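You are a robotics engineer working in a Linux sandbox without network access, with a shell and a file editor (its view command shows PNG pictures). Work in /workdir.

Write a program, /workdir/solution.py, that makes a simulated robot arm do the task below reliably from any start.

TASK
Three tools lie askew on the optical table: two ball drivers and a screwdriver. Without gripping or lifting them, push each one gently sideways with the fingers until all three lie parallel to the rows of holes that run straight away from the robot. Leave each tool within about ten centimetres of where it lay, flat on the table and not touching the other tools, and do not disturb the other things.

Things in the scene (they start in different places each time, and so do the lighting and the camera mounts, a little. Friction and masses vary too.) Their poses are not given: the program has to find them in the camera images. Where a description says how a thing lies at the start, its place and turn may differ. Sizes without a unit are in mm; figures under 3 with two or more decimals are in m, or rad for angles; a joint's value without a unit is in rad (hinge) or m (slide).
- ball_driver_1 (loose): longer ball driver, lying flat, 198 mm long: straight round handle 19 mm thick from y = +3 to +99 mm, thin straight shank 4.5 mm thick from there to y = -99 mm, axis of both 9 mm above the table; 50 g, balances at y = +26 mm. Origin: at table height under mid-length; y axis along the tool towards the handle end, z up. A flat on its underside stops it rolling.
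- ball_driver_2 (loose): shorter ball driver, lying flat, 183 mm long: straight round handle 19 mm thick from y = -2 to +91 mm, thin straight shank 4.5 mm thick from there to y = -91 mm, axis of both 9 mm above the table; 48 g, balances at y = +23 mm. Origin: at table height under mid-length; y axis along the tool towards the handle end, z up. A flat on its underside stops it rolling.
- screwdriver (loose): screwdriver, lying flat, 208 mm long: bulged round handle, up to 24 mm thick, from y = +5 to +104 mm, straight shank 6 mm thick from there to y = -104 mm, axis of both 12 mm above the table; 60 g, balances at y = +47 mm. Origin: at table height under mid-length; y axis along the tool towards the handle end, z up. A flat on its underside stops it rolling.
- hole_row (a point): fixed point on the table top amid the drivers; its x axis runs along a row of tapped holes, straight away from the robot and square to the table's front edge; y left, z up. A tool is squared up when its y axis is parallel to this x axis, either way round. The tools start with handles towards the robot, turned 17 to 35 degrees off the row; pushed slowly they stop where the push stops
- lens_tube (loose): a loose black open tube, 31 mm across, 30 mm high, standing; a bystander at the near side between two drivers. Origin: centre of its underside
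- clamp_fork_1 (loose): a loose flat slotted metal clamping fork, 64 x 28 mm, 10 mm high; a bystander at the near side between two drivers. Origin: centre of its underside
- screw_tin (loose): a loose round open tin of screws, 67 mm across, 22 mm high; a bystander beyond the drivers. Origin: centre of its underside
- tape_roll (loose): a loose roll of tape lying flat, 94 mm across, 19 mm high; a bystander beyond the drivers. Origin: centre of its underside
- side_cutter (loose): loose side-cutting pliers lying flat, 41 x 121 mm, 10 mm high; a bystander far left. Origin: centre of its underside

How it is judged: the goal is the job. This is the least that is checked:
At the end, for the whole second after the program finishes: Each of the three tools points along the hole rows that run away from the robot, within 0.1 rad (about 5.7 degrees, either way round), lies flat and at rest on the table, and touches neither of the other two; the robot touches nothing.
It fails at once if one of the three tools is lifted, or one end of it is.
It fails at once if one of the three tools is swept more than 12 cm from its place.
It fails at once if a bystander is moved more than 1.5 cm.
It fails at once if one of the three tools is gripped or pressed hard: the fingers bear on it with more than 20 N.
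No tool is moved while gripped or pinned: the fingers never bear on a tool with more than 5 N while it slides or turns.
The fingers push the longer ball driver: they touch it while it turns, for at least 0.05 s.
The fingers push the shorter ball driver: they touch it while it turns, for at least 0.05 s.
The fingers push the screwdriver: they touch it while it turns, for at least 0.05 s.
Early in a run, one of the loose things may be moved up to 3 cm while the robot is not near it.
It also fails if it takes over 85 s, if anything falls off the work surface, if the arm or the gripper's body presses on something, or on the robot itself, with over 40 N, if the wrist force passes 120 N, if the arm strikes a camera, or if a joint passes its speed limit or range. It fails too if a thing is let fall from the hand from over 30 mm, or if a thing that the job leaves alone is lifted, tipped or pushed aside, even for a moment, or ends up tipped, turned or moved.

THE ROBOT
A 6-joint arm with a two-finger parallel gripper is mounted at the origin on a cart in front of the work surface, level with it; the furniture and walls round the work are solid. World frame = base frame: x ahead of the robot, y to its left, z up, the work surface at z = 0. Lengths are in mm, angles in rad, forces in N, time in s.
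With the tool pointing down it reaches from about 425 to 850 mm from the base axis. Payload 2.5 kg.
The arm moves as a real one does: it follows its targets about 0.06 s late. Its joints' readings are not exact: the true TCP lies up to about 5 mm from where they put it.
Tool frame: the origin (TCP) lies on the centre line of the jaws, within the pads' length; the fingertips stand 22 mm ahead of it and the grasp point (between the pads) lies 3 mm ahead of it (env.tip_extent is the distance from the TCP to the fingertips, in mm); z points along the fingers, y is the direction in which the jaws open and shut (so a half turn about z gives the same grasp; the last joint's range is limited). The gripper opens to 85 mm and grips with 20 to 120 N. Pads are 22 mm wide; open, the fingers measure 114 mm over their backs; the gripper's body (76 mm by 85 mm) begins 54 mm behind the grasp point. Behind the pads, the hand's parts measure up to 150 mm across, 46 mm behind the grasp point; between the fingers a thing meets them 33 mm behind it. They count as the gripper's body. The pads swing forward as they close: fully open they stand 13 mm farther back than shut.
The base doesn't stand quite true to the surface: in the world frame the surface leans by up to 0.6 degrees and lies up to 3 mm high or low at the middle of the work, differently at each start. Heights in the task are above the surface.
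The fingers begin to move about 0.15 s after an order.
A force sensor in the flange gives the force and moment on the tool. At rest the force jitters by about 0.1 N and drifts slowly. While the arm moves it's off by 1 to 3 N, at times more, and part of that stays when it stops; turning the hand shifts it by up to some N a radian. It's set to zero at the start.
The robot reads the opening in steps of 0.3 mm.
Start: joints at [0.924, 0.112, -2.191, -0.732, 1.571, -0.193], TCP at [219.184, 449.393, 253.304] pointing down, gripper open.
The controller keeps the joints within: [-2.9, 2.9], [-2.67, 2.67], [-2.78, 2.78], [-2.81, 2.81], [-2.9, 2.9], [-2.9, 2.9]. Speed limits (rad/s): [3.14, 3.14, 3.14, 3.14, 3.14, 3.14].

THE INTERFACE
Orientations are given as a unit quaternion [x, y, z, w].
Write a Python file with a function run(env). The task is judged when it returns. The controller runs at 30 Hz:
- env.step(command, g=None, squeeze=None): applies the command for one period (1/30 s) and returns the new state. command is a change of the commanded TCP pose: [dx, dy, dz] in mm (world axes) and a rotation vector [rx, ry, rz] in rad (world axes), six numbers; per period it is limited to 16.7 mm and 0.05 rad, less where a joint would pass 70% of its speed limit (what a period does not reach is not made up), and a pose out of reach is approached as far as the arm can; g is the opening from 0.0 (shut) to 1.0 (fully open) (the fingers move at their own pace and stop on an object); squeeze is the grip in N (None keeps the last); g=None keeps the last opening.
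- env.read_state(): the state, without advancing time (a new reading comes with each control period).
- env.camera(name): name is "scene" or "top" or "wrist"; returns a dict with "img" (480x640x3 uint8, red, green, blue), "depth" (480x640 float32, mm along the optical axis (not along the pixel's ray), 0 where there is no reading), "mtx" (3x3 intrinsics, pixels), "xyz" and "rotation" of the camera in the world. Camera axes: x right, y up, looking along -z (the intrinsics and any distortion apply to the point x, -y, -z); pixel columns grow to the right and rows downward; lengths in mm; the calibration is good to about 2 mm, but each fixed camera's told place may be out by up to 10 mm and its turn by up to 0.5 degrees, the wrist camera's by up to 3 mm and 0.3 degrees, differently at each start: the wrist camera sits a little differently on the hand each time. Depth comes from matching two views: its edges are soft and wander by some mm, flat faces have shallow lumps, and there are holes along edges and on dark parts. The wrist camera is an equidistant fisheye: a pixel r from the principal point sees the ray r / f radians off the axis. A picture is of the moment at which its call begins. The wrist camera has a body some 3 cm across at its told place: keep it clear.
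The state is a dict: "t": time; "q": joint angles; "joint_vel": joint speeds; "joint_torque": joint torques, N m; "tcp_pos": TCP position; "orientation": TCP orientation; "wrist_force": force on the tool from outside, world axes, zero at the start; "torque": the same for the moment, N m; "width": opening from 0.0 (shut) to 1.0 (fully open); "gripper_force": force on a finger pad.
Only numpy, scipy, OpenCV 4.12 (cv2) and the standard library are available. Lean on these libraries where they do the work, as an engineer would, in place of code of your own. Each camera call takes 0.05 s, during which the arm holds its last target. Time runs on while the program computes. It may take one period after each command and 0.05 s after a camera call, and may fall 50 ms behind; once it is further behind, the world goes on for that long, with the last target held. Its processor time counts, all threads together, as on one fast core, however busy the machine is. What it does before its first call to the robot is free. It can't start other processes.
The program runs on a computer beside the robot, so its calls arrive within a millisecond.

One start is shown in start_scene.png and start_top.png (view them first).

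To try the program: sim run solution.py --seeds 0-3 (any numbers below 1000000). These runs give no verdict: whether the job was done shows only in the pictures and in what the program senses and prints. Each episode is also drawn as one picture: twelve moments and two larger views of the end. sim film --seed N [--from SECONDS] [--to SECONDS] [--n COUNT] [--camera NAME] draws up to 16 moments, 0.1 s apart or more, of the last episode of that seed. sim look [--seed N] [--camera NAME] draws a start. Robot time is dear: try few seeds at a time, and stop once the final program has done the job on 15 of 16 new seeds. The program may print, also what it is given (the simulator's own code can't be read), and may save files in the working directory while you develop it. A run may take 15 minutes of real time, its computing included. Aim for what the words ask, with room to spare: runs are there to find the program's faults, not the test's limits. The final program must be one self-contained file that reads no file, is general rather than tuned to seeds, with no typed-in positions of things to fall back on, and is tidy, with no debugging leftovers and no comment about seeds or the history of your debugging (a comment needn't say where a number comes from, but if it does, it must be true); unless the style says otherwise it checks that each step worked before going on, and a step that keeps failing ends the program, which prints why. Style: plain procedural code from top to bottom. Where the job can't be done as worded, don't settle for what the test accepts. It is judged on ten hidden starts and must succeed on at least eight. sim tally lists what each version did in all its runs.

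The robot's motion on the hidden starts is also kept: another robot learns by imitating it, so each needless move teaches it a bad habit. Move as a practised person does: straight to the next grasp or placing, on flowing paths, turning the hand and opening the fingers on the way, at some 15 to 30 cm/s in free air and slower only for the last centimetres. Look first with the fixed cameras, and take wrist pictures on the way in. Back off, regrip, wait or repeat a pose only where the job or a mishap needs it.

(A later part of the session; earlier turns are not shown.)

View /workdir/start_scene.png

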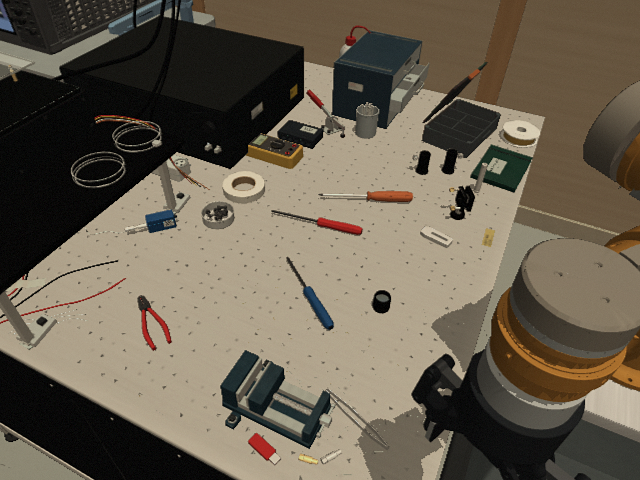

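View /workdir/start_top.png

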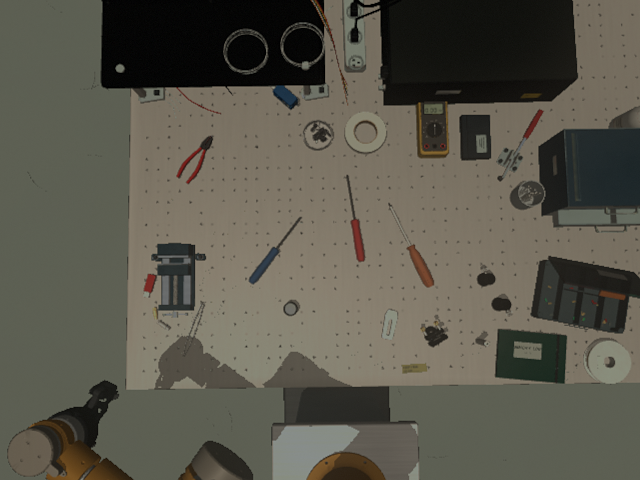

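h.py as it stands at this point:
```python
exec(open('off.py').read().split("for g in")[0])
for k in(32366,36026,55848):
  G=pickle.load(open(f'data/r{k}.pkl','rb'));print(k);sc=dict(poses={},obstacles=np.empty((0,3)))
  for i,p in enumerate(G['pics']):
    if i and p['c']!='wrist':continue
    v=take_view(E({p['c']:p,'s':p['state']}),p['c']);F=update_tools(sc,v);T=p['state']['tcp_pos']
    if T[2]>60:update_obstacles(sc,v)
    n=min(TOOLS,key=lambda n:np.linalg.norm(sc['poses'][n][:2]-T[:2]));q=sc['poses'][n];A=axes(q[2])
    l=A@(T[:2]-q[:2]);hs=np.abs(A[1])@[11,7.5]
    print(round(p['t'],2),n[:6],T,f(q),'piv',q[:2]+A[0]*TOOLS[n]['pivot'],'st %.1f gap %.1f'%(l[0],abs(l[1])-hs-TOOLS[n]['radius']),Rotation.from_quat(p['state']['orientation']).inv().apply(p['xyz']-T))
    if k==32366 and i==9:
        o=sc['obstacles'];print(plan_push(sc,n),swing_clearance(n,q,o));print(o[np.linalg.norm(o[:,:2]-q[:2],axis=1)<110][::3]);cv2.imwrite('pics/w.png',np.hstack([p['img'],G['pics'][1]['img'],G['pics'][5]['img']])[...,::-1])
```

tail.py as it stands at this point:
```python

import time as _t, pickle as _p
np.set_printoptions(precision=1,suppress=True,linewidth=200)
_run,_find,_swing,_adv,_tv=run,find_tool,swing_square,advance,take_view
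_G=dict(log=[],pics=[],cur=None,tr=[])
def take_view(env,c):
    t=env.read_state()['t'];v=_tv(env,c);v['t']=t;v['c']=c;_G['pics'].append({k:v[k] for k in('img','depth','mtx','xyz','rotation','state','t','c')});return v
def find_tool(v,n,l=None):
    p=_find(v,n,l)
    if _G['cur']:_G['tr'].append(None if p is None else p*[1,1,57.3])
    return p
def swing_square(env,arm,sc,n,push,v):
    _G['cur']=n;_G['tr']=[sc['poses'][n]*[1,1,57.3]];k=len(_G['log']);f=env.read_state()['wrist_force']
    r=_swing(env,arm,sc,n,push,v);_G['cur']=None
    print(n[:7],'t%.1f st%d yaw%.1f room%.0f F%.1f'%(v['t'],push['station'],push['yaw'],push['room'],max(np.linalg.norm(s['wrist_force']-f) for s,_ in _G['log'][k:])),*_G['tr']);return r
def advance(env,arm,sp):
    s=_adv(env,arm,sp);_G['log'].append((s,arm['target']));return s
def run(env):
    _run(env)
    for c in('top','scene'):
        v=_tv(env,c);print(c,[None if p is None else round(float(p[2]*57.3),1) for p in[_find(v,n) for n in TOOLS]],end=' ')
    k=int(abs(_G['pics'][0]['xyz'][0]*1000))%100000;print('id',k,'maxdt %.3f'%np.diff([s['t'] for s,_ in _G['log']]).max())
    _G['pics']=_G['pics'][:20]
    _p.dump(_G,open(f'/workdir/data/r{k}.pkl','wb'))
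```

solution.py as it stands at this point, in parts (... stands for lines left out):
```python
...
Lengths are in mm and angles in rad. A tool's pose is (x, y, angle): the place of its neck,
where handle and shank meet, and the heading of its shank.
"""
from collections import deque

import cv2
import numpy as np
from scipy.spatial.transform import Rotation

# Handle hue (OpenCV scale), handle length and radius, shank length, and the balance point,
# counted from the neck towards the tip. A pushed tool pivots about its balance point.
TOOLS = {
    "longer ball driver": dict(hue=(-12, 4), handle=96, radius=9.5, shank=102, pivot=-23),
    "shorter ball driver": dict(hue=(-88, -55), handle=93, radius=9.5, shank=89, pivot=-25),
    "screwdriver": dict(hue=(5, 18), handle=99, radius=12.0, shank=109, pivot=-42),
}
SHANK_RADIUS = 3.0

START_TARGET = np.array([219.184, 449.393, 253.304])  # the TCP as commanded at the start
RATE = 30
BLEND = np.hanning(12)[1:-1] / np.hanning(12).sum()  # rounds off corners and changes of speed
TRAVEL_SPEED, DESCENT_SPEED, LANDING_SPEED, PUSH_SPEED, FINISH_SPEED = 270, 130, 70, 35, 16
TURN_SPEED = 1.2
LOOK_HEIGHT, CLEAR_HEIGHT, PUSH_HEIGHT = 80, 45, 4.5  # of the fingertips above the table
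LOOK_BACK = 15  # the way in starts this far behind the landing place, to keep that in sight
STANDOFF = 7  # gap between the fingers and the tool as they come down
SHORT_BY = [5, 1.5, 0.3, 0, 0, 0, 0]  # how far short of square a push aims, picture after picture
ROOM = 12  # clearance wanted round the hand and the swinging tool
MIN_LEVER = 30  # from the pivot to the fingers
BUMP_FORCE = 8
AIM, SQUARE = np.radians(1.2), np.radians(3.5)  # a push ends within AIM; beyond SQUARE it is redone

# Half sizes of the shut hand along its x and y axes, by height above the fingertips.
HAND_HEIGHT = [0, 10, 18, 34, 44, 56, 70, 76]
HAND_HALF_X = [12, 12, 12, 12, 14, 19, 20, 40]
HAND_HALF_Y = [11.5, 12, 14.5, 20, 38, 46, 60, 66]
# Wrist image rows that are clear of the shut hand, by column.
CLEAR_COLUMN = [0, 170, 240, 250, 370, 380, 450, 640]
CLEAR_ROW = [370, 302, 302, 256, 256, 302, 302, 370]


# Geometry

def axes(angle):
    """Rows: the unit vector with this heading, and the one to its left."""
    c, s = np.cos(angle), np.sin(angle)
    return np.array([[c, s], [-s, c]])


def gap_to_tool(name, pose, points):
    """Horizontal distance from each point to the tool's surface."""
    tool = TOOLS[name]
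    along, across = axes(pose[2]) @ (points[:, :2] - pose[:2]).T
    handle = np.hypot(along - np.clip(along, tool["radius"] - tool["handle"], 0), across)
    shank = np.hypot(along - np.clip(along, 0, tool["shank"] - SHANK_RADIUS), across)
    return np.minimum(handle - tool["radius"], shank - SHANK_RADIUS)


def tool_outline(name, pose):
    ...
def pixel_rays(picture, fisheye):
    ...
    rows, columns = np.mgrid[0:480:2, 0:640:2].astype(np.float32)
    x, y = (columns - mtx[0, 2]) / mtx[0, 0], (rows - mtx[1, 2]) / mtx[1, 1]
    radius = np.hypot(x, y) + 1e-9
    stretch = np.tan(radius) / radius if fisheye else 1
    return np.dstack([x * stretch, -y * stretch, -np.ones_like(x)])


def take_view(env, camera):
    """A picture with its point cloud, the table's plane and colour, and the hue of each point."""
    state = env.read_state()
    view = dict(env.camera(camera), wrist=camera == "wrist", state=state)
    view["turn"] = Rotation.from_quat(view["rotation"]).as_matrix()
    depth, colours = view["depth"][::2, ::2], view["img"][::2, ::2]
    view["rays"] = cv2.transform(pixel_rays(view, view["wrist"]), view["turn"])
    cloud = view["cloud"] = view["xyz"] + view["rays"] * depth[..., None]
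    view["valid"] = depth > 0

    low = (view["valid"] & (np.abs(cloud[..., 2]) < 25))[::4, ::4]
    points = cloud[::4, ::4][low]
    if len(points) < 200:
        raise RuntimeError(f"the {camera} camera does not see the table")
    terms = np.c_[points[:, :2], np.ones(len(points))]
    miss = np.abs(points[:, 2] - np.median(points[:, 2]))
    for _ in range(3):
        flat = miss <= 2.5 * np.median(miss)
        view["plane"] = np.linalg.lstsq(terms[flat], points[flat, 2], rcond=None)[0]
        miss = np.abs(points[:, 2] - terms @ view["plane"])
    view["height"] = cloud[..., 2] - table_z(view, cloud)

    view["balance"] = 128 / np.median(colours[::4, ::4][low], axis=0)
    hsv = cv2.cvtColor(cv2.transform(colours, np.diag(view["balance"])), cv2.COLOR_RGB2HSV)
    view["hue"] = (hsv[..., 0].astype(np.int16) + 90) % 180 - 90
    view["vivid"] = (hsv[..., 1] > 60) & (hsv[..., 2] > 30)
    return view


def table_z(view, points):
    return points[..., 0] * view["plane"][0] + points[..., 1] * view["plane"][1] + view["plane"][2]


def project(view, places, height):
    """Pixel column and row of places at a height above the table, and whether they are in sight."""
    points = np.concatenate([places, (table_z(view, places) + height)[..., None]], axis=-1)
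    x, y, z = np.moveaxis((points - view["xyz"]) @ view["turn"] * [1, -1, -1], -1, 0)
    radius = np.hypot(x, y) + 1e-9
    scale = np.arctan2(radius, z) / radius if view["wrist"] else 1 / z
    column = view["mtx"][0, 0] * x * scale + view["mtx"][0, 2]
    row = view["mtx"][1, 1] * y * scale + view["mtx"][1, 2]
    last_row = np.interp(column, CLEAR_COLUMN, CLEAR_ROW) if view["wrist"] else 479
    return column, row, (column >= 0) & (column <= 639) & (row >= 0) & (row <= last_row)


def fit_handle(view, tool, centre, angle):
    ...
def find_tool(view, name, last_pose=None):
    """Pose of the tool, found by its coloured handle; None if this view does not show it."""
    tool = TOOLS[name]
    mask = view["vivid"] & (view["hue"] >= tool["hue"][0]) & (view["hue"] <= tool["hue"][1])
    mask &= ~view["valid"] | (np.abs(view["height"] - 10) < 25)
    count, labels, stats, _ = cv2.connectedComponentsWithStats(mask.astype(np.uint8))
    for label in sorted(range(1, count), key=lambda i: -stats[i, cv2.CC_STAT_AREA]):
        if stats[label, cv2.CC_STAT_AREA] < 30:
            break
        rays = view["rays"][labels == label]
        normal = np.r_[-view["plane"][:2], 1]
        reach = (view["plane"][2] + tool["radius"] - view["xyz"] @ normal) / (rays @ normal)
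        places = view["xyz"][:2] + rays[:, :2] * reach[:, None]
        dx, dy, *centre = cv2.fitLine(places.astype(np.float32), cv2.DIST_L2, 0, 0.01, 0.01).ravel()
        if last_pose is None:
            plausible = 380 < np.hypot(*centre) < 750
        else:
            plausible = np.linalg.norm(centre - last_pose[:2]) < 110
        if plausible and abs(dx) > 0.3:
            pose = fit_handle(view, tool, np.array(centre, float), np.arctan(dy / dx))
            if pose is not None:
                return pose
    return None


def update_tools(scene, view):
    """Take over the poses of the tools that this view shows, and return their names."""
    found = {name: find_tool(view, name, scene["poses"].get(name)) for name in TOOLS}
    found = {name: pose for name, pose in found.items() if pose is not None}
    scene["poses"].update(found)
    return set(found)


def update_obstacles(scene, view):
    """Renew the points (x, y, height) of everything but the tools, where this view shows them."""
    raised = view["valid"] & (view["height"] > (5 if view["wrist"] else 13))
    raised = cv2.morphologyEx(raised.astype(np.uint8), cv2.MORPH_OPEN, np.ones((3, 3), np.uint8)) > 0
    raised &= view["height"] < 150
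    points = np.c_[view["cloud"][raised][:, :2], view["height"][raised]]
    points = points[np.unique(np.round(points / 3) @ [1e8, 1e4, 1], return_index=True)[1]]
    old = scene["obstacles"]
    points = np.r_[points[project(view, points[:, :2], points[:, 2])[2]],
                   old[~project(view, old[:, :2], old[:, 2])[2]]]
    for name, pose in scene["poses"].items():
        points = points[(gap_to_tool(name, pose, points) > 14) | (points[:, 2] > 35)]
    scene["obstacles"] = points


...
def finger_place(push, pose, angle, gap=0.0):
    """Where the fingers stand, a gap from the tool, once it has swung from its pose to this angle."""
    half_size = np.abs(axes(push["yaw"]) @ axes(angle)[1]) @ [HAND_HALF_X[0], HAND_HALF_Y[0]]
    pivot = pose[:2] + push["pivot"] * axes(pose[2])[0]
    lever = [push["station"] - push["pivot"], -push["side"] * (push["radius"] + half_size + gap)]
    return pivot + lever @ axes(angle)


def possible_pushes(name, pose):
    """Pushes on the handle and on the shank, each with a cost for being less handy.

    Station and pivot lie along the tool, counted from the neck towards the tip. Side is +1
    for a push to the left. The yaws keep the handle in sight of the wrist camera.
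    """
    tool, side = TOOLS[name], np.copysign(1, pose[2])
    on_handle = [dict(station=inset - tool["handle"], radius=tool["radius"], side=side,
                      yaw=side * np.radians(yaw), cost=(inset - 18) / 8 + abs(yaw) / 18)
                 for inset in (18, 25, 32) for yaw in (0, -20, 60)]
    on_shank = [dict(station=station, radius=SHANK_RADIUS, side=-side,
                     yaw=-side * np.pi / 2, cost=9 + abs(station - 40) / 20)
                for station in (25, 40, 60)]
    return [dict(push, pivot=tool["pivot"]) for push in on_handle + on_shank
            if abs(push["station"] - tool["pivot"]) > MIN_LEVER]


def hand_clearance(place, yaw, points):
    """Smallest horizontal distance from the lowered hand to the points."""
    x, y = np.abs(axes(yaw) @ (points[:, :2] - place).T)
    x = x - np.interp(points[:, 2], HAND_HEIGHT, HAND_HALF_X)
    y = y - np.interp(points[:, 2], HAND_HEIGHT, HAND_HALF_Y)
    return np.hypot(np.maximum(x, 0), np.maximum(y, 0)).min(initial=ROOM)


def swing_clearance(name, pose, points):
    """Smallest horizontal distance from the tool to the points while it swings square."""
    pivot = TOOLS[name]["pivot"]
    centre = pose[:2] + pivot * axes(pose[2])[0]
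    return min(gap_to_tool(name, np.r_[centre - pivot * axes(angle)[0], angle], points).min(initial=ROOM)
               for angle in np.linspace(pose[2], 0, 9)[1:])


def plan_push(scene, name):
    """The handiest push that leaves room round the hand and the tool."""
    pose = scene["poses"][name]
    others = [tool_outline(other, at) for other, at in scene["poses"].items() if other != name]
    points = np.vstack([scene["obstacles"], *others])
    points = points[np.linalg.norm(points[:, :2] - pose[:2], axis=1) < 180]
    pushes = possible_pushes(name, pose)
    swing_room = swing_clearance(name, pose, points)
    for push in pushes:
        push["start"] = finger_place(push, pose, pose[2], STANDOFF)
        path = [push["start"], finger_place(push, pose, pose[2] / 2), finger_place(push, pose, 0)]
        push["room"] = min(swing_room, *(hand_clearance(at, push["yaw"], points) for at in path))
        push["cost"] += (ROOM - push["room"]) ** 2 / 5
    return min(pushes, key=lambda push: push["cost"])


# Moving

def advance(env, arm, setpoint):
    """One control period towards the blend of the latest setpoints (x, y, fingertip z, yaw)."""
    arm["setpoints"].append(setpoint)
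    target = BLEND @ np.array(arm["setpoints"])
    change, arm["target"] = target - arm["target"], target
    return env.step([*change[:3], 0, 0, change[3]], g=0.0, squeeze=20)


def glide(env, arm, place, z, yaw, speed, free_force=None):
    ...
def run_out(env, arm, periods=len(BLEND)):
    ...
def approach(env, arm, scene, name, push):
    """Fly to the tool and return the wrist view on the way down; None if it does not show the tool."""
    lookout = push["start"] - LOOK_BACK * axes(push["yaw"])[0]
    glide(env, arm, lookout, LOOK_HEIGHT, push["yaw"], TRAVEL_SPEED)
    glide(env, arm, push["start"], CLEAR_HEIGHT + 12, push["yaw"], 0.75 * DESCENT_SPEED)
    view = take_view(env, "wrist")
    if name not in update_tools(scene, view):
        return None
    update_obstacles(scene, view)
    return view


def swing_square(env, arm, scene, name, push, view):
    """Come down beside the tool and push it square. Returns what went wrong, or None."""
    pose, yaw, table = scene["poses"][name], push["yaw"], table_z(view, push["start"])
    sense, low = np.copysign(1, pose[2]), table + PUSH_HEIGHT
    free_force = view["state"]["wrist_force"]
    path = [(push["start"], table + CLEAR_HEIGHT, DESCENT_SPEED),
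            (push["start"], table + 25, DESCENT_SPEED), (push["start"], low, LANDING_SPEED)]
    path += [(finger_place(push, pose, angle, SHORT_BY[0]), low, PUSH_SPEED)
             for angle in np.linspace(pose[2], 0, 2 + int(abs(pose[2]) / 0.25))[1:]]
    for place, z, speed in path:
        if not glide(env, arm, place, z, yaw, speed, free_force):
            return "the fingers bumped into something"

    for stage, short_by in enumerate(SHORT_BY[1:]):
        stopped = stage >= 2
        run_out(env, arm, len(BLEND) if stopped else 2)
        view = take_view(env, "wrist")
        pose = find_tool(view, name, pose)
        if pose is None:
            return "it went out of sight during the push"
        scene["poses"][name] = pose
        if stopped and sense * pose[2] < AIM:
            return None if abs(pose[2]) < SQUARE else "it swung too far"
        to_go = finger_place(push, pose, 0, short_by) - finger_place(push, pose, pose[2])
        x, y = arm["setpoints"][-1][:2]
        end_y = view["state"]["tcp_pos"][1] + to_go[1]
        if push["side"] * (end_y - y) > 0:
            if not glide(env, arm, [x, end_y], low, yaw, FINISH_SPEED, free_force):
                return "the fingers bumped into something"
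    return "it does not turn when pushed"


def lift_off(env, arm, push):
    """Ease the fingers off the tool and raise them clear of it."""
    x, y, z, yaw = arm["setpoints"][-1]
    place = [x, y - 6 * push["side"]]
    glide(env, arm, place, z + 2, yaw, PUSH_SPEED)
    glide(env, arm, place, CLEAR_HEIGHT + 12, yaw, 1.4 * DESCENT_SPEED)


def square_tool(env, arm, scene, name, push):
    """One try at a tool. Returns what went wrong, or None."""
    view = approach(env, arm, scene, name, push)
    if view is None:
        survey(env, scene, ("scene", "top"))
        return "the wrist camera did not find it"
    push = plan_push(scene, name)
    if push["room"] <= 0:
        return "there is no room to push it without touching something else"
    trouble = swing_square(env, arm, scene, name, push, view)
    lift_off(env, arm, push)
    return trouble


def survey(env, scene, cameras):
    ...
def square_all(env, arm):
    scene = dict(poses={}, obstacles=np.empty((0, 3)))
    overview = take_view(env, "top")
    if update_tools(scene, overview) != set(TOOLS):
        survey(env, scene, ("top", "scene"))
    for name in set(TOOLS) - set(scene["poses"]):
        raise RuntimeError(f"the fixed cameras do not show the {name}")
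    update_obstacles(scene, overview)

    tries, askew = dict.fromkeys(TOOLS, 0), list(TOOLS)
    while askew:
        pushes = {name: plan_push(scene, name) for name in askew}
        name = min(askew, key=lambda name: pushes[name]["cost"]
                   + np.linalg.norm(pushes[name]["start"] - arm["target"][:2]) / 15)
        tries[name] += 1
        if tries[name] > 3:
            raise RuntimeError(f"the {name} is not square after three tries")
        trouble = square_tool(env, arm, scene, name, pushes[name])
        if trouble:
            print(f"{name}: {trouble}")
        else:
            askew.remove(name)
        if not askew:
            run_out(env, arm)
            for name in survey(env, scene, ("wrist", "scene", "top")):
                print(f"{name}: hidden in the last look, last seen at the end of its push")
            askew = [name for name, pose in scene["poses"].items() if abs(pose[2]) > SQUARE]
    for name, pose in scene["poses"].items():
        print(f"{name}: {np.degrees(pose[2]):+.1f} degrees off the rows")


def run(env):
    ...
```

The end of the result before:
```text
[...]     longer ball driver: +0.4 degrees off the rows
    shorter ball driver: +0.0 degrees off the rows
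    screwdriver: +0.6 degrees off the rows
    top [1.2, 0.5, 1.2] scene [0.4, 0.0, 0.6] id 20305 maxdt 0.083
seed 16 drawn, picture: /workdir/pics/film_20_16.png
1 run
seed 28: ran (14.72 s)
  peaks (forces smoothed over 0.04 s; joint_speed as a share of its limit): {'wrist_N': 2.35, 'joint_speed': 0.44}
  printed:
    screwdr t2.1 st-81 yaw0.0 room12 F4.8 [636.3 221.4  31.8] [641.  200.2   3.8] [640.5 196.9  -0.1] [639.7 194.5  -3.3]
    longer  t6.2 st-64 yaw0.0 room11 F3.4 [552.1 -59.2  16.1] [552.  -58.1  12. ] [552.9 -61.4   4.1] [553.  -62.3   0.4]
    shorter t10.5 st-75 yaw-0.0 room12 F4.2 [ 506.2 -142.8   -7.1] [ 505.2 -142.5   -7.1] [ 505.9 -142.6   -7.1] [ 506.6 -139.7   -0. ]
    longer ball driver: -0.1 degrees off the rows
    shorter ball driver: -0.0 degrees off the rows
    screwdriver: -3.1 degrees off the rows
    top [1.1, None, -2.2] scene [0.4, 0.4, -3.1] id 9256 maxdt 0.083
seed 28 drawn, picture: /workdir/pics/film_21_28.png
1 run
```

```bash
cd /workdir; cat > h.py <<'E'
exec(open('off.py').read().split("for g in")[0])
for g in glob.glob('data/r*'):
  G=pickle.load(open(g,'rb'));print(g);sc=dict(poses={},obstacles=np.empty((0,3)))
  for i,p in enumerate(G['pics']):
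    if i and p['c']!='wrist':continue
    v=take_view(E({p['c']:p,'s':p['state']}),p['c']);F=update_tools(sc,v);T=p['state']['tcp_pos']
    if not i:continue
    n=min(TOOLS,key=lambda n:gap_to_tool(n,sc['poses'][n],T[None])[0]);q=sc['poses'][n];A=axes(q[2])
    Ro=Rotation.from_quat(p['state']['orientation']);M=Ro.as_matrix()
    l=A@(T[:2]-q[:2]);hs=np.abs(A[1]@M[:2,:2])@[12,11.5]
    d=p['depth'][::2,::2];L=(v['cloud'][(d>0)&(d<130)]-T)@M;b=L[(L[:,2]<-40)&(L[:,2]>-75)&(L[:,0]>5)]
    print(round(p['t'],2),n[:6],T,f(q),'piv',q[:2]+A[0]*TOOLS[n]['pivot'],'st %.1f gap %.1f'%(l[0],abs(l[1])-hs-TOOLS[n]['radius']),np.sign(l[1]),np.array([np.percentile(b[:,1],[1,99]).mean(),np.percentile(b[:,0],50)]))
E
python3 h.py; sim film --seed 16 --from 9.3 --to 14 --n 9 --camera wrist
```

```text
data/r32366.pkl
1.92 longer [412.5  95.3  95.6] [473.6 157.5  27. ] piv [453.1 147.1] st -82.7 gap 2.5 -1.0 [-0.6  9.6]
3.57 longer [400.6 116.8  27.8] [473.6 149.7   8. ] piv [450.8 146.5] st -76.8 gap -0.1 -1.0 [-0.1  9.5]
3.88 longer [398.  122.2  27.7] [474.1 147.2   2.5] piv [451.1 146.2] st -77.1 gap 0.2 -1.0 [-0.4  9.5]
4.3 longer [397.7 124.7  27.3] [474.1 145.9  -0.4] piv [451.1 146. ] st -76.2 gap 0.5 -1.0 [-0.6  9.5]
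5.78 shorte [565.9  15.8  97.5] [603.9 -26.7 -44.7] piv [586.2  -9.1] st -56.9 gap -22.6 1.0 [-0.4  9.5]
8.1 shorte [538.7  21.1  28.3] [606.9 -10.8  -8.6] piv [582.2  -7. ] st -72.2 gap -1.4 1.0 [-0.5  9.6]
8.42 shorte [536.1  15.8  28.3] [607.4  -7.7  -2.4] piv [582.4  -6.7] st -72.2 gap -1.0 1.0 [-0.7  9.6]
8.83 shorte [536.3  13.6  28.3] [607.7  -6.9  -0.5] piv [582.7  -6.7] st -71.6 gap -1.2 1.0 [-0.7  9.5]
10.58 screwd [ 428.8 -222.7   98.7] [ 497.3 -165.9   21.4] piv [ 458.2 -181.2] st -84.5 gap 0.8 -1.0 [-0.4  9.5]
11.93 screwd [ 422.1 -214.2   26.1] [ 498.9 -173.8   10. ] piv [ 457.5 -181.1] st -82.6 gap 1.1 -1.0 [-0.5  9.5]
12.18 screwd [ 419.3 -209.6   25.9] [ 498.8 -179.8    2.9] piv [ 456.8 -181.9] st -80.9 gap 1.6 -1.0 [-0.7  9.6]
12.6 screwd [ 419.2 -207.3   25.9] [ 499.1 -182.4   -0.3] piv [ 457.1 -182.1] st -79.7 gap 1.9 -1.0 [-0.3  9.5]
13.42 screwd [ 420.1 -213.8   80.7] [ 499.3 -182.8   -0.3] piv [ 457.3 -182.6] st -79.0 gap 7.9 -1.0 [-0.4  9.6]
data/r9256.pkl
2.08 screwd [564.8 155.3  95.2] [636.3 221.4  31.8] piv [600.6 199.3] st -95.6 gap -9.5 -1.0 [-1.8 12.1]
3.7 screwd [564.6 166.8  30.7] [641.  200.2   3.8] piv [599.1 197.4] st -78.5 gap 4.0 -1.0 [-2.3 12.2]
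3.82 screwd [563.  168.9  30.7] [640.5 196.9  -0.1] piv [598.5 196.9] st -77.4 gap 4.5 -1.0 [-2.2 12.2]
4.2 screwd [561.6 170.8  30.7] [639.7 194.5  -3.3] piv [597.8 196.9] st -76.6 gap 3.9 -1.0 [-2.3 12.2]
6.25 longer [582.  -10.1  99.1] [552.1 -59.2  16.1] piv [530.  -65.6] st 42.3 gap 14.8 1.0 [-2.2 12.2]
8.67 longer [491.8 -95.9  29.9] [552.  -58.1  12. ] piv [529.5 -62.9] st -66.7 gap 1.2 -1.0 [-2.2 12.2]
9.05 longer [489.2 -89.6  30. ] [552.9 -61.4   4.1] piv [529.9 -63.1] st -65.4 gap 1.7 -1.0 [-2.3 12.2]
9.5 longer [489.  -86.2  29.7] [553.  -62.3   0.4] piv [530.  -62.4] st -64.2 gap 2.4 -1.0 [-2.3 12.2]
10.52 shorte [ 425.  -105.1   97.2] [ 506.2 -142.8   -7.1] piv [ 481.4 -139.7] st -85.2 gap 4.9 1.0 [-1.8 12.2]
11.47 shorte [ 434.2 -109.4   28.9] [ 505.2 -142.5   -7.1] piv [ 480.4 -139.4] st -74.6 gap 1.7 1.0 [-2.4 12.1]
11.68 shorte [ 431.9 -113.6   28.9] [ 505.9 -142.6   -7.1] piv [ 481.1 -139.5] st -77.0 gap -2.7 1.0 [-1.8 12.2]
12.4 shorte [ 431.3 -120.7   28.7] [ 506.6 -139.7   -0. ] piv [ 481.6 -139.7] st -75.3 gap -2.0 1.0 [-1.9 12.1]
13.22 shorte [ 432.2 -115.2   81. ] [ 505.9 -140.    -0. ] piv [ 480.9 -140. ] st -73.6 gap 3.8 1.0 [-2.3 12.1]
data/r39051.pkl
1.98 shorte [466.6 108.3  96.2] [541.1  56.2 -19. ] piv [517.4  64.4] st -87.3 gap 0.6 1.0 [-1.5 11.4]
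3.3 shorte [470.2  94.9  30.6] [540.5  58.9 -12.6] piv [516.1  64.4] st -76.5 gap -3.6 1.0 [-1.6 11.4]
3.85 shorte [467.5  85.8  30.3] [540.9  63.5  -2.7] piv [515.9  64.7] st -74.4 gap -2.7 1.0 [-1.8 11.5]
4.27 shorte [467.4  83.2  30.3] [541.2  64.6  -0.1] piv [516.2  64.6] st -73.8 gap -2.5 1.0 [-1.2 11.5]
5.22 shorte [517.9  99.8  98.7] [541.2  64.6  -0.1] piv [516.2  64.6] st -23.3 gap 14.2 1.0 [-1.8 11.5]
6.47 screwd [536.3 117.4  30.4] [612.5 154.6   6.6] piv [570.8 149.7] st -80.0 gap 3.3 -1.0 [-1.5 11.5]
6.62 screwd [534.7 119.8  30.7] [612.2 151.3   2.8] piv [570.3 149.2] st -78.9 gap 3.6 -1.0 [-1.7 11.5]
7.03 screwd [533.5 121.9  30.8] [612.9 149.5   0.5] piv [570.9 149.2] st -79.6 gap 3.4 -1.0 [-1.5 11.4]
9.02 longer [ 509.7 -216.1   99. ] [ 574.1 -150.5   27.8] piv [ 553.8 -161.2] st -87.6 gap 2.7 -1.0 [-1.1 11.5]
10.7 longer [ 501.2 -191.3   28.2] [ 575.7 -159.3    6.6] piv [ 552.8 -162. ] st -77.6 gap 1.0 -1.0 [-1.8 11.4]
10.92 longer [ 499.2 -187.5   28.3] [ 575.3 -161.1    2.7] piv [ 552.3 -162.2] st -77.2 gap 1.2 -1.0 [-1.4 11.5]
11.33 longer [ 498.8 -184.7   28.1] [ 575.1 -162.5   -0.5] piv [ 552.1 -162.3] st -76.1 gap 1.7 -1.0 [-1.8 11.5]
12.15 longer [ 500.  -191.2   81.3] [ 575.4 -162.8   -0.6] piv [ 552.4 -162.6] st -75.1 gap 8.1 -1.0 [-1.5 11.4]
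data/r20305.pkl
2.08 shorte [426.8  49.2  97. ] [511.1   9.4 -14.8] piv [487.   15.7] st -91.7 gap -6.7 1.0 [-0.9 10.2]
3.3 shorte [439.7  46.3  33.9] [510.9  10.4 -12.5] piv [486.4  15.8] st -77.2 gap -3.6 1.0 [-1.1 10.2]
3.82 shorte [437.1  37.5  33.6] [511.   14.   -3.5] piv [486.1  15.6] st -75.3 gap -2.9 1.0 [-1.3 10.3]
4.27 shorte [437.   34.   33.5] [511.5  15.1  -0.3] piv [486.5  15.3] st -74.6 gap -2.6 1.0 [-1.4 10.2]
5.25 screwd [509.7  48.8  98.4] [573.  128.8  32.6] piv [537.6 106.2] st -96.4 gap 5.2 -1.0 [-1.1 10.3]
6.83 screwd [501.6  73.6  33.8] [577.6 108.5   6.3] piv [535.9 103.9] st -79.4 gap 1.5 -1.0 [-1.1 10.3]
6.95 screwd [500.   75.7  33.7] [577.4 105.4   2.5] piv [535.4 103.6] st -78.5 gap 2.3 -1.0 [-1.  10.3]
7.33 screwd [498.5  77.7  33.8] [577.8 103.6   0.2] piv [535.8 103.4] st -79.3 gap 2.0 -1.0 [-1.2 10.2]
9.48 longer [ 425.7 -310.7   98.9] [ 499.5 -205.6   28.1] piv [ 479.2 -216.5] st -114.6 gap 32.6 -1.0 [-0.8 10.3]
11.7 longer [ 441.3 -251.3   35.1] [ 499.  -212.7   16.3] piv [ 476.9 -219.1] st -66.2 gap -5.2 -1.0 [-1.  10.3]
12.15 longer [ 438.3 -244.2   35.1] [ 499.  -216.8    6.4] piv [ 476.1 -219.3] st -63.4 gap -5.5 -1.0 [-1.  10.3]
12.67 longer [ 438.2 -239.7   35. ] [ 500.3 -218.9    0.3] piv [ 477.3 -219.1] st -62.2 gap -5.3 -1.0 [-1.2 10.3]
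13.45 longer [ 439.4 -246.5   81.2] [ 499.9 -218.9    0.4] piv [ 476.9 -219.1] st -60.7 gap 1.5 -1.0 [-0.6 10.3]
picture: /workdir/pics/part_0_16.png
```

View /workdir/pics/part_0_16.png

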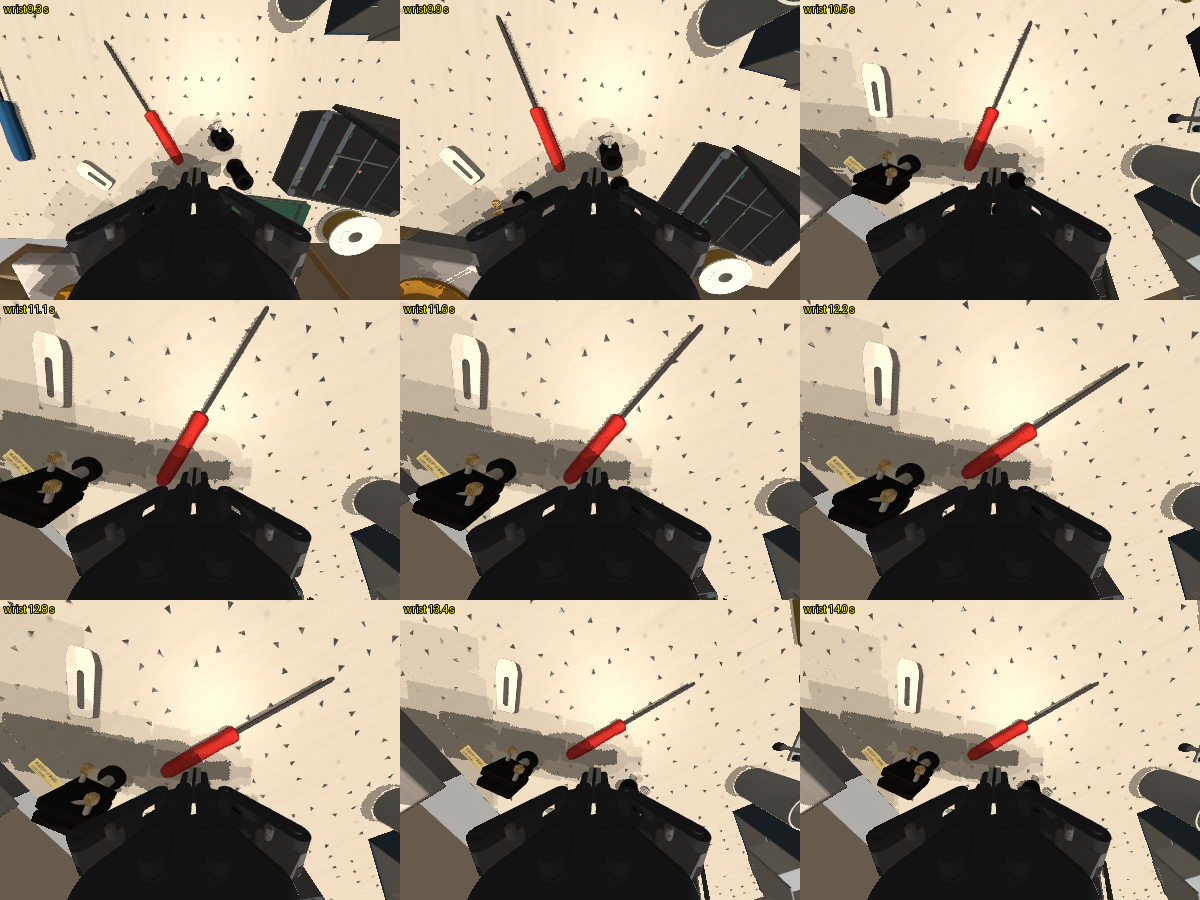

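```bash
cd /workdir; cat > h.py <<'E'
exec(open('off.py').read().split("for g in")[0])
o=[]
for g in sorted(glob.glob('data/r*')):
  p=pickle.load(open(g,'rb'))['pics'][0];v=take_view(E({'top':p,'s':p['state']}),'top')
  h=cv2.applyColorMap(np.clip(v['height']*2.5,0,255).astype('u1'),cv2.COLORMAP_JET);h[~v['valid']]=255
  i=p['img'][::2,::2];d=((i*v['balance']).max(2)<30).astype('u1')*255
  o.append(cv2.resize(np.hstack([a[100:190,70:270] for a in(i[...,::-1],h,np.dstack([d]*3))]),None,fx=3,fy=3,interpolation=0))
  P=v['cloud']
  print([np.round(v['height'][v['valid']&(np.hypot(P[...,0]-x,P[...,1]-y)<45)].max()) for x,y in((460,-310),(345,-200),(480,370))])
cv2.imwrite('pics/w.png',np.vstack(o))
E
python3 h.py
```

View /workdir/pics/w.png

```text
[np.float64(44.0), np.float64(56.0), np.float64(62.0)]
[np.float64(45.0), np.float64(53.0), np.float64(60.0)]
[np.float64(46.0), np.float64(59.0), np.float64(62.0)]
[np.float64(45.0), np.float64(55.0), np.float64(62.0)]
```

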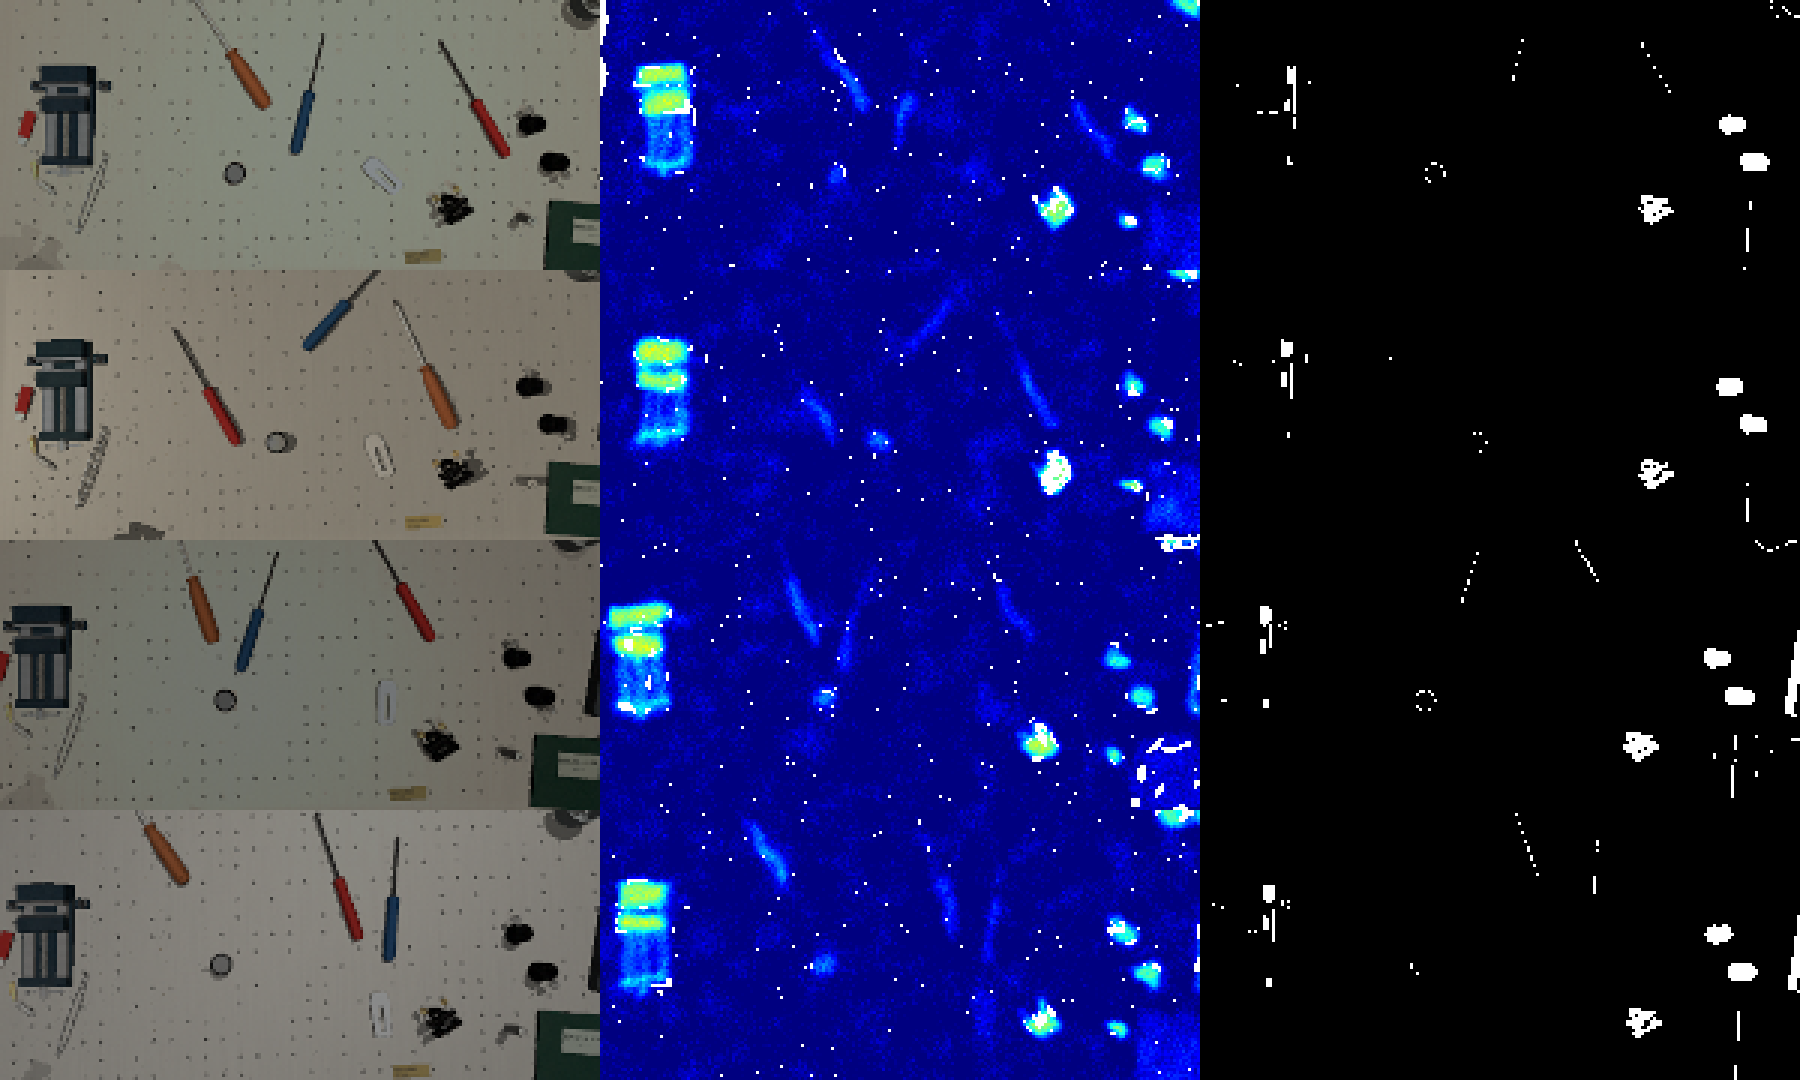

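```bash
cd /workdir; python3 - <<'E'
s=open('solution.py').read()
def r(a,b):
    global s
    assert a in s,a
    s=s.replace(a,b)
r("[0, 10, 18, 34,","[5, 8, 18, 34,")
r("[11.5, 12, 14.5, 20,","[11.3, 13, 14.5, 20,")
r("[5, 1.5, 0.3,","[6, 1.5, 0.3,")
r("RATE = 30","RATE = 30\nMIN_REACH = 380  # paths bend round the base at this distance")
r('''    half_size = np.abs(axes(push["yaw"]) @ axes(angle)[1]) @ [HAND_HALF_X[0], HAND_HALF_Y[0]]
''','''    half_size = np.abs(axes(push["yaw"]) @ axes(angle)[1]) @ hand_half_size(push["radius"] - PUSH_HEIGHT)
''')
r('''    x, y = np.abs(axes(yaw) @ (points[:, :2] - place).T)
    x = x - np.interp(points[:, 2], HAND_HEIGHT, HAND_HALF_X)
    y = y - np.interp(points[:, 2], HAND_HEIGHT, HAND_HALF_Y)
    return np.hypot(np.maximum(x, 0), np.maximum(y, 0)).min(initial=ROOM)
''','''    beyond = np.abs(axes(yaw) @ (points[:, :2] - place).T) - hand_half_size(points[:, 2])
    return np.hypot(*np.maximum(beyond, 0)).min(initial=ROOM)
''')
r('''def gap_to_tool(''','''def hand_half_size(height):
    return np.array([np.interp(height, HAND_HEIGHT, half) for half in (HAND_HALF_X, HAND_HALF_Y)])


def gap_to_tool(''')
r('''def take_view(''','''def mounting_error(hand_points, state):
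    """Sideways error of the wrist camera's told place, from where it shows the finger linkages."""
    turn = Rotation.from_quat(state["orientation"]).as_matrix()
    x, y, z = ((hand_points - state["tcp_pos"]) @ turn).T
    face = (x > 5) & (z > -75) & (z < -40)
    if face.sum() < 200:
        return np.zeros(3)
    error = [np.median(x[face]) - LINKAGE_FACE, np.percentile(y[face], [1, 99]).mean(), 0]
    return turn @ np.clip(error, -4, 4)


def take_view(''')
r("# Wrist image rows","LINKAGE_FACE = 10.8  # tool x of the finger linkages' side that faces the wrist camera\n# Wrist image rows")
r('''    cloud = view["cloud"] = view["xyz"] + view["rays"] * depth[..., None]
    view["valid"] = depth > 0
''','''    view["valid"] = depth > 0
    seen = view["rays"] * depth[..., None]
    if view["wrist"]:
        view["xyz"] = view["xyz"] - mounting_error(view["xyz"] + seen[view["valid"] & (depth < 130)], state)
    cloud = view["xyz"] + seen
''')
r("A picture with its point cloud, the table's plane and colour, and the hue of each point.","A picture with the table's plane and colour, and every second pixel's ray, height and hue.")
r('''    view["height"] = cloud[..., 2] - table_z(view, cloud)
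''','''    view["height"] = np.where(view["valid"], cloud[..., 2] - table_z(view, cloud), 0).astype(np.float32)
''')
r('''    mask &= ~view["valid"] | (np.abs(view["height"] - 10) < 25)''','''    mask &= np.abs(view["height"] - 10) < 25''')
r('''        rays = view["rays"][labels == label]
        normal = np.r_[-view["plane"][:2], 1]
        reach = (view["plane"][2] + tool["radius"] - view["xyz"] @ normal) / (rays @ normal)
        places = view["xyz"][:2] + rays[:, :2] * reach[:, None]
''','''        places = back_project(view, labels == label, tool["radius"])
''')
r('''def project(''','''def back_project(view, mask, height):
    """Places where the rays of the masked pixels come down to a height above the table."""
    rays, normal = view["rays"][mask], np.r_[-view["plane"][:2], 1]
    reach = (view["plane"][2] + height - view["xyz"] @ normal) / (rays @ normal)
    return view["xyz"][:2] + rays[:, :2] * reach[:, None]


def project(''')
r('''    raised = view["valid"] & (view["height"] > (5 if view["wrist"] else 13))
    raised = cv2.morphologyEx(raised.astype(np.uint8), cv2.MORPH_OPEN, np.ones((3, 3), np.uint8)) > 0
    raised &= view["height"] < 150
    points = np.c_[view["cloud"][raised][:, :2], view["height"][raised]]
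''','''    square = np.ones((3, 3), np.uint8)
    height = np.where(view["valid"], view["height"], cv2.dilate(view["height"], square, iterations=2))
    raised = (height > (5 if view["wrist"] else 12)).astype(np.uint8)
    raised = (cv2.morphologyEx(raised, cv2.MORPH_OPEN, square) > 0) & (height < 150)
    # From afar, depth rounds off small things and shows them too low.
    top = height if view["wrist"] else 1.3 * cv2.dilate(height, square, iterations=2)
    points = np.c_[back_project(view, raised, height[raised]), top[raised]]
''')
r('''    scene["poses"].update(found)
''','''    if view["wrist"] and found and not scene["registered"]:
        register(scene, found)
    scene["poses"].update(found)
''')
r('''def update_tools(''','''def register(scene, found):
    """Shift what the fixed camera saw onto the wrist camera's tool poses, unless those tools moved."""
    shift = min(((pose - scene["poses"][name]) * [1, 1, 0] for name, pose in found.items()),
                key=np.linalg.norm)
    if np.linalg.norm(shift) < 22:
        scene["poses"] = {name: pose + shift for name, pose in scene["poses"].items()}
        scene["obstacles"] = scene["obstacles"] + shift
    scene["registered"] = True


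def update_tools(''')
r("obstacles=np.empty((0, 3)))","obstacles=np.empty((0, 3)), registered=False)")
r("(points[:, 2] > 35)","(points[:, 2] > 45)")
r('''def plan_push(scene, name):
    """The handiest push that leaves room round the hand and the tool."""''','''def flying_height(scene, start, end):
    """Fingertip height that safely clears everything near the line between two places."""
    points = scene["obstacles"]
    near = cdist(points[:, :2], np.linspace(start, end, 15)).min(axis=1) < 40
    return points[near, 2].max(initial=0) + 22


def plan_push(scene, name, begun=None):
    """The handiest push that leaves room round the hand and the tool, favouring one already begun."""''')
r('''** 2 / 5
''','''** 2 / 5
        if begun:
            push["cost"] += 3 * abs(push["yaw"] - begun["yaw"]) + abs(push["station"] - begun["station"]) / 30
''')
r("from scipy.spatial.transform","from scipy.spatial.distance import cdist\nfrom scipy.spatial.transform")
r('''    glide(env, arm, lookout, LOOK_HEIGHT, push["yaw"], TRAVEL_SPEED)
    glide(env, arm, push["start"], CLEAR_HEIGHT + 12, push["yaw"], 0.75 * DESCENT_SPEED)
''','''    *here, z, yaw = arm["setpoints"][-1]
    en_route, way_in = flying_height(scene, here, lookout), flying_height(scene, lookout, push["start"])
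    if z < en_route:
        glide(env, arm, here, en_route, yaw, LIFT_SPEED)
    glide(env, arm, lookout, max(LOOK_HEIGHT, en_route), push["yaw"], TRAVEL_SPEED)
    glide(env, arm, push["start"], max(HOVER_HEIGHT, way_in), push["yaw"], LOOK_SPEED)
''')
r("TRAVEL_SPEED, DESCENT_SPEED, LANDING_SPEED, PUSH_SPEED, FINISH_SPEED = 270, 130, 70, 35, 16","TRAVEL_SPEED, LIFT_SPEED, DESCENT_SPEED, LOOK_SPEED = 270, 180, 130, 100\nLANDING_SPEED, PUSH_SPEED, FINISH_SPEED = 70, 35, 16")
r("LOOK_HEIGHT, CLEAR_HEIGHT, PUSH_HEIGHT = 80, 45, 4.5  # of the fingertips above the table","LOOK_HEIGHT, HOVER_HEIGHT, CLEAR_HEIGHT, PUSH_HEIGHT = 80, 57, 45, 4.5  # of the fingertips")
r("CLEAR_HEIGHT + 12, yaw, 1.4 * DESCENT_SPEED","HOVER_HEIGHT, yaw, LIFT_SPEED")
r('''    path = [(push["start"], table + CLEAR_HEIGHT, DESCENT_SPEED),
''','''    above = max(table + CLEAR_HEIGHT, flying_height(scene, arm["setpoints"][-1][:2], push["start"]))
    path = [(push["start"], above, DESCENT_SPEED),
''')
r('''    push = plan_push(scene, name)
''','''    push = plan_push(scene, name, begun=push)
''')
r('''    if update_tools(scene, overview) != set(TOOLS):
        survey(env, scene, ("top", "scene"))
    for name in set(TOOLS) - set(scene["poses"]):
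        raise RuntimeError(f"the fixed cameras do not show the {name}")
''','''    if update_tools(scene, overview) != set(TOOLS) and survey(env, scene, ("top", "scene")):
        raise RuntimeError("the fixed cameras do not show all three tools")
''')
open('solution.py','w').write(s)
t=open('tail.py').read()
t=t.replace("def advance(","""_ap=approach
def approach(env,arm,sc,n,p):
    print('[st%d yaw%.1f room%.0f h%.0f]'%(p['station'],p['yaw'],p['room'],flying_height(sc,arm['target'][:2],p['start'])),end=' ');return _ap(env,arm,sc,n,p)
def advance(""")
t=t.replace("v=_tv(env,c);print(c,","v=_tv(env,c);_G[c]=v['img'];print(c,").replace("    _run(env)","    _run(env)\n    print('trk',_G['log'][-1][0]['tcp_pos']-[0,0,22]-_G['log'][-1][1][:3],'q3 %.2f'%min(s['q'][2] for s,_ in _G['log']),end=' ')")
open('tail.py','w').write(t)
E
cat > h.py <<'E'
exec(open('off.py').read().split("for g in")[0])
for g in sorted(glob.glob('data/[cr]*')):
  d=pickle.load(open(g,'rb'))
  if 'pics' in d:p=d['pics'][0];d={'top':p,'s':p['state']}
  v=take_view(E(d),'top');sc=dict(poses={},obstacles=np.empty((0,3)),registered=False);update_tools(sc,v);update_obstacles(sc,v)
  print(g,[(p['station'],round(float(p['yaw']),1),round(float(p['room'])),round(flying_height(sc,START_TARGET[:2],p['start']))) for p in[plan_push(sc,n) for n in sc['poses']]])
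E
python3 h.py; rm data/r*; cat solution.py tail.py > dbg.py; for s in 16 28; do sim run dbg.py --seeds $s; done
sed 's/cost=9 + abs/cost=-9 + abs/' dbg.py > shank.py; sim run shank.py --seeds 5
```

```text
data/c23940.pkl [(-78, 1.0, 12, 71), (-75, -0.0, 12, 69), (-81, 0.0, 12, 50)]
data/c32366.pkl [(-71, 0.0, 12, 52), (-75, -0.0, 12, 22), (-81, 0.0, 12, 22)]
data/c36026.pkl [(-78, 0.0, 12, 53), (-75, -0.0, 12, 53), (-81, 0.0, 12, 22)]
data/c39051.pkl [(-78, 0.0, 12, 59), (-75, -0.0, 7, 57), (-74, -0.3, 9, 22)]
data/c39461.pkl [(-78, 0.0, 12, 57), (-75, -0.0, 12, 76), (-81, 0.0, 12, 57)]
data/c50404.pkl [(-78, 0.0, 12, 55), (-61, -0.0, 8, 22), (-81, 0.0, 12, 22)]
data/c55848.pkl [(40, -1.6, 12, 93), (-68, -0.0, 12, 22), (-74, 1.0, 12, 69)]
data/c56082.pkl [(-78, 0.0, 12, 54), (-75, -0.0, 12, 54), (-81, 0.0, 12, 48)]
data/r20305.pkl [(40, -1.6, 12, 49), (-75, -0.0, 12, 49), (-81, 0.0, 12, 22)]
data/r32366.pkl [(-71, 0.0, 12, 57), (-75, -0.0, 12, 22), (-81, 0.0, 12, 22)]
data/r39051.pkl [(-78, 0.0, 12, 58), (-75, -0.0, 7, 58), (-74, -0.3, 9, 22)]
data/r9256.pkl [(40, -1.6, 12, 58), (40, 1.6, 12, 58), (-81, 0.0, 12, 65)]
seed 16: ran (15.45 s)
  peaks (forces smoothed over 0.04 s; joint_speed as a share of its limit): {'wrist_N': 3.18, 'joint_speed': 0.37}
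  printed:
    [st-75 yaw-0.0 room12 h49] shorter t2.1 st-75 yaw-0.0 room12 F4.4 [511.6   8.6 -14.7] [511.6   8.9 -12.6] [511.8  12.8  -3.3] [512.2  13.7  -0.3]
    [st-81 yaw0.0 room12 h22] screwdr t5.2 st-81 yaw0.0 room12 F5.1 [573.6 127.9  32.7] [577.8 111.2  10.8] [578.8 105.2   3.1] [579.2 102.5   0. ]
    [st-78 yaw0.0 room-6 h80] longer  t9.8 st-64 yaw1.0 room10 F4.9 [ 499.5 -206.8   28.2] [ 500.1 -211.5   18.8] [ 500.8 -216.5    7.3] [ 502.5 -219.2   -0.1]
    longer ball driver: +0.5 degrees off the rows
    shorter ball driver: +0.1 degrees off the rows
    screwdriver: +0.4 degrees off the rows
    trk [ 1.1 -0.8  2.2] q3 -2.65 top [1.5, 0.4, 0.8] scene [0.7, -0.1, 0.3] id 20305 maxdt 0.083
seed 16 drawn, picture: /workdir/pics/film_22_16.png
1 run
seed 28: ran (14.93 s, 0.05 s of it while the program computed)
  peaks (forces smoothed over 0.04 s; joint_speed as a share of its limit): {'wrist_N': 2.36, 'joint_speed': 0.45}
  printed:
    [st-81 yaw0.0 room12 h65] screwdr t2.1 st-81 yaw0.0 room12 F4.8 [634.8 219.5  31.8] [639.3 202.2   9.4] [640.1 197.6   3.1] [640.1 194.8  -0.2]
    [st40 yaw-1.6 room12 h22] longer  t6.4 st40 yaw-1.6 room12 F3.4 [551.1 -57.6  16.1] [551.5 -59.4  10.4] [551.2 -63.    3.6] [551.1 -64.7   0.5]
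    [st-75 yaw-0.0 room12 h22] shorter t10.8 st-75 yaw-0.0 room12 F3.3 [ 504.6 -145.    -7.2] [ 504.2 -144.5   -7.4] [ 504.1 -144.1   -5.7] [ 504.1 -142.1   -0.1]
    longer ball driver: +0.5 degrees off the rows
    shorter ball driver: +0.0 degrees off the rows
    screwdriver: +0.1 degrees off the rows
    trk [ 0.8 -0.5  1.7] q3 -2.55 top [1.3, None, 0.8] scene [1.0, 0.6, 0.1] id 9256 maxdt 0.083
seed 28 drawn, picture: /workdir/pics/film_23_28.png
1 run
seed 5: ran (17.55 s)
  peaks (forces smoothed over 0.04 s; joint_speed as a share of its limit): {'wrist_N': 2.23, 'joint_speed': 0.36}
  printed:
    [st40 yaw1.6 room12 h22] shorter t2.3 st40 yaw1.6 room12 F3.5 [549.2 140.3 -28.9] [551.9 149.4 -13.1] [552.7 155.3  -4.4] [552.9 157.9  -0.5]
    [st40 yaw-1.6 room12 h22] screwdr t8.8 st40 yaw-1.6 room12 F3.0 [549.   -2.9  20.6] [551.3 -12.4   7.8] [552.1 -16.8   2.4] [552.3 -18.6   0.2]
    [st40 yaw-1.6 room12 h22] longer  t12.8 st40 yaw-1.6 room12 F3.5 [ 549.1 -207.8   15.4] [ 548.5 -209.7   10.5] [ 549.9 -213.3    3.4] [ 549.3 -214.9    0.6]
    longer ball driver: +0.4 degrees off the rows
    shorter ball driver: +0.4 degrees off the rows
    screwdriver: +2.0 degrees off the rows
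    trk [ 0.7 -0.4  1.4] q3 -2.38 top [None, -0.4, 1.4] scene [1.6, 0.4, 1.8] id 23940 maxdt 0.083
seed 5 drawn, picture: /workdir/pics/film_24_5.png
1 run
```

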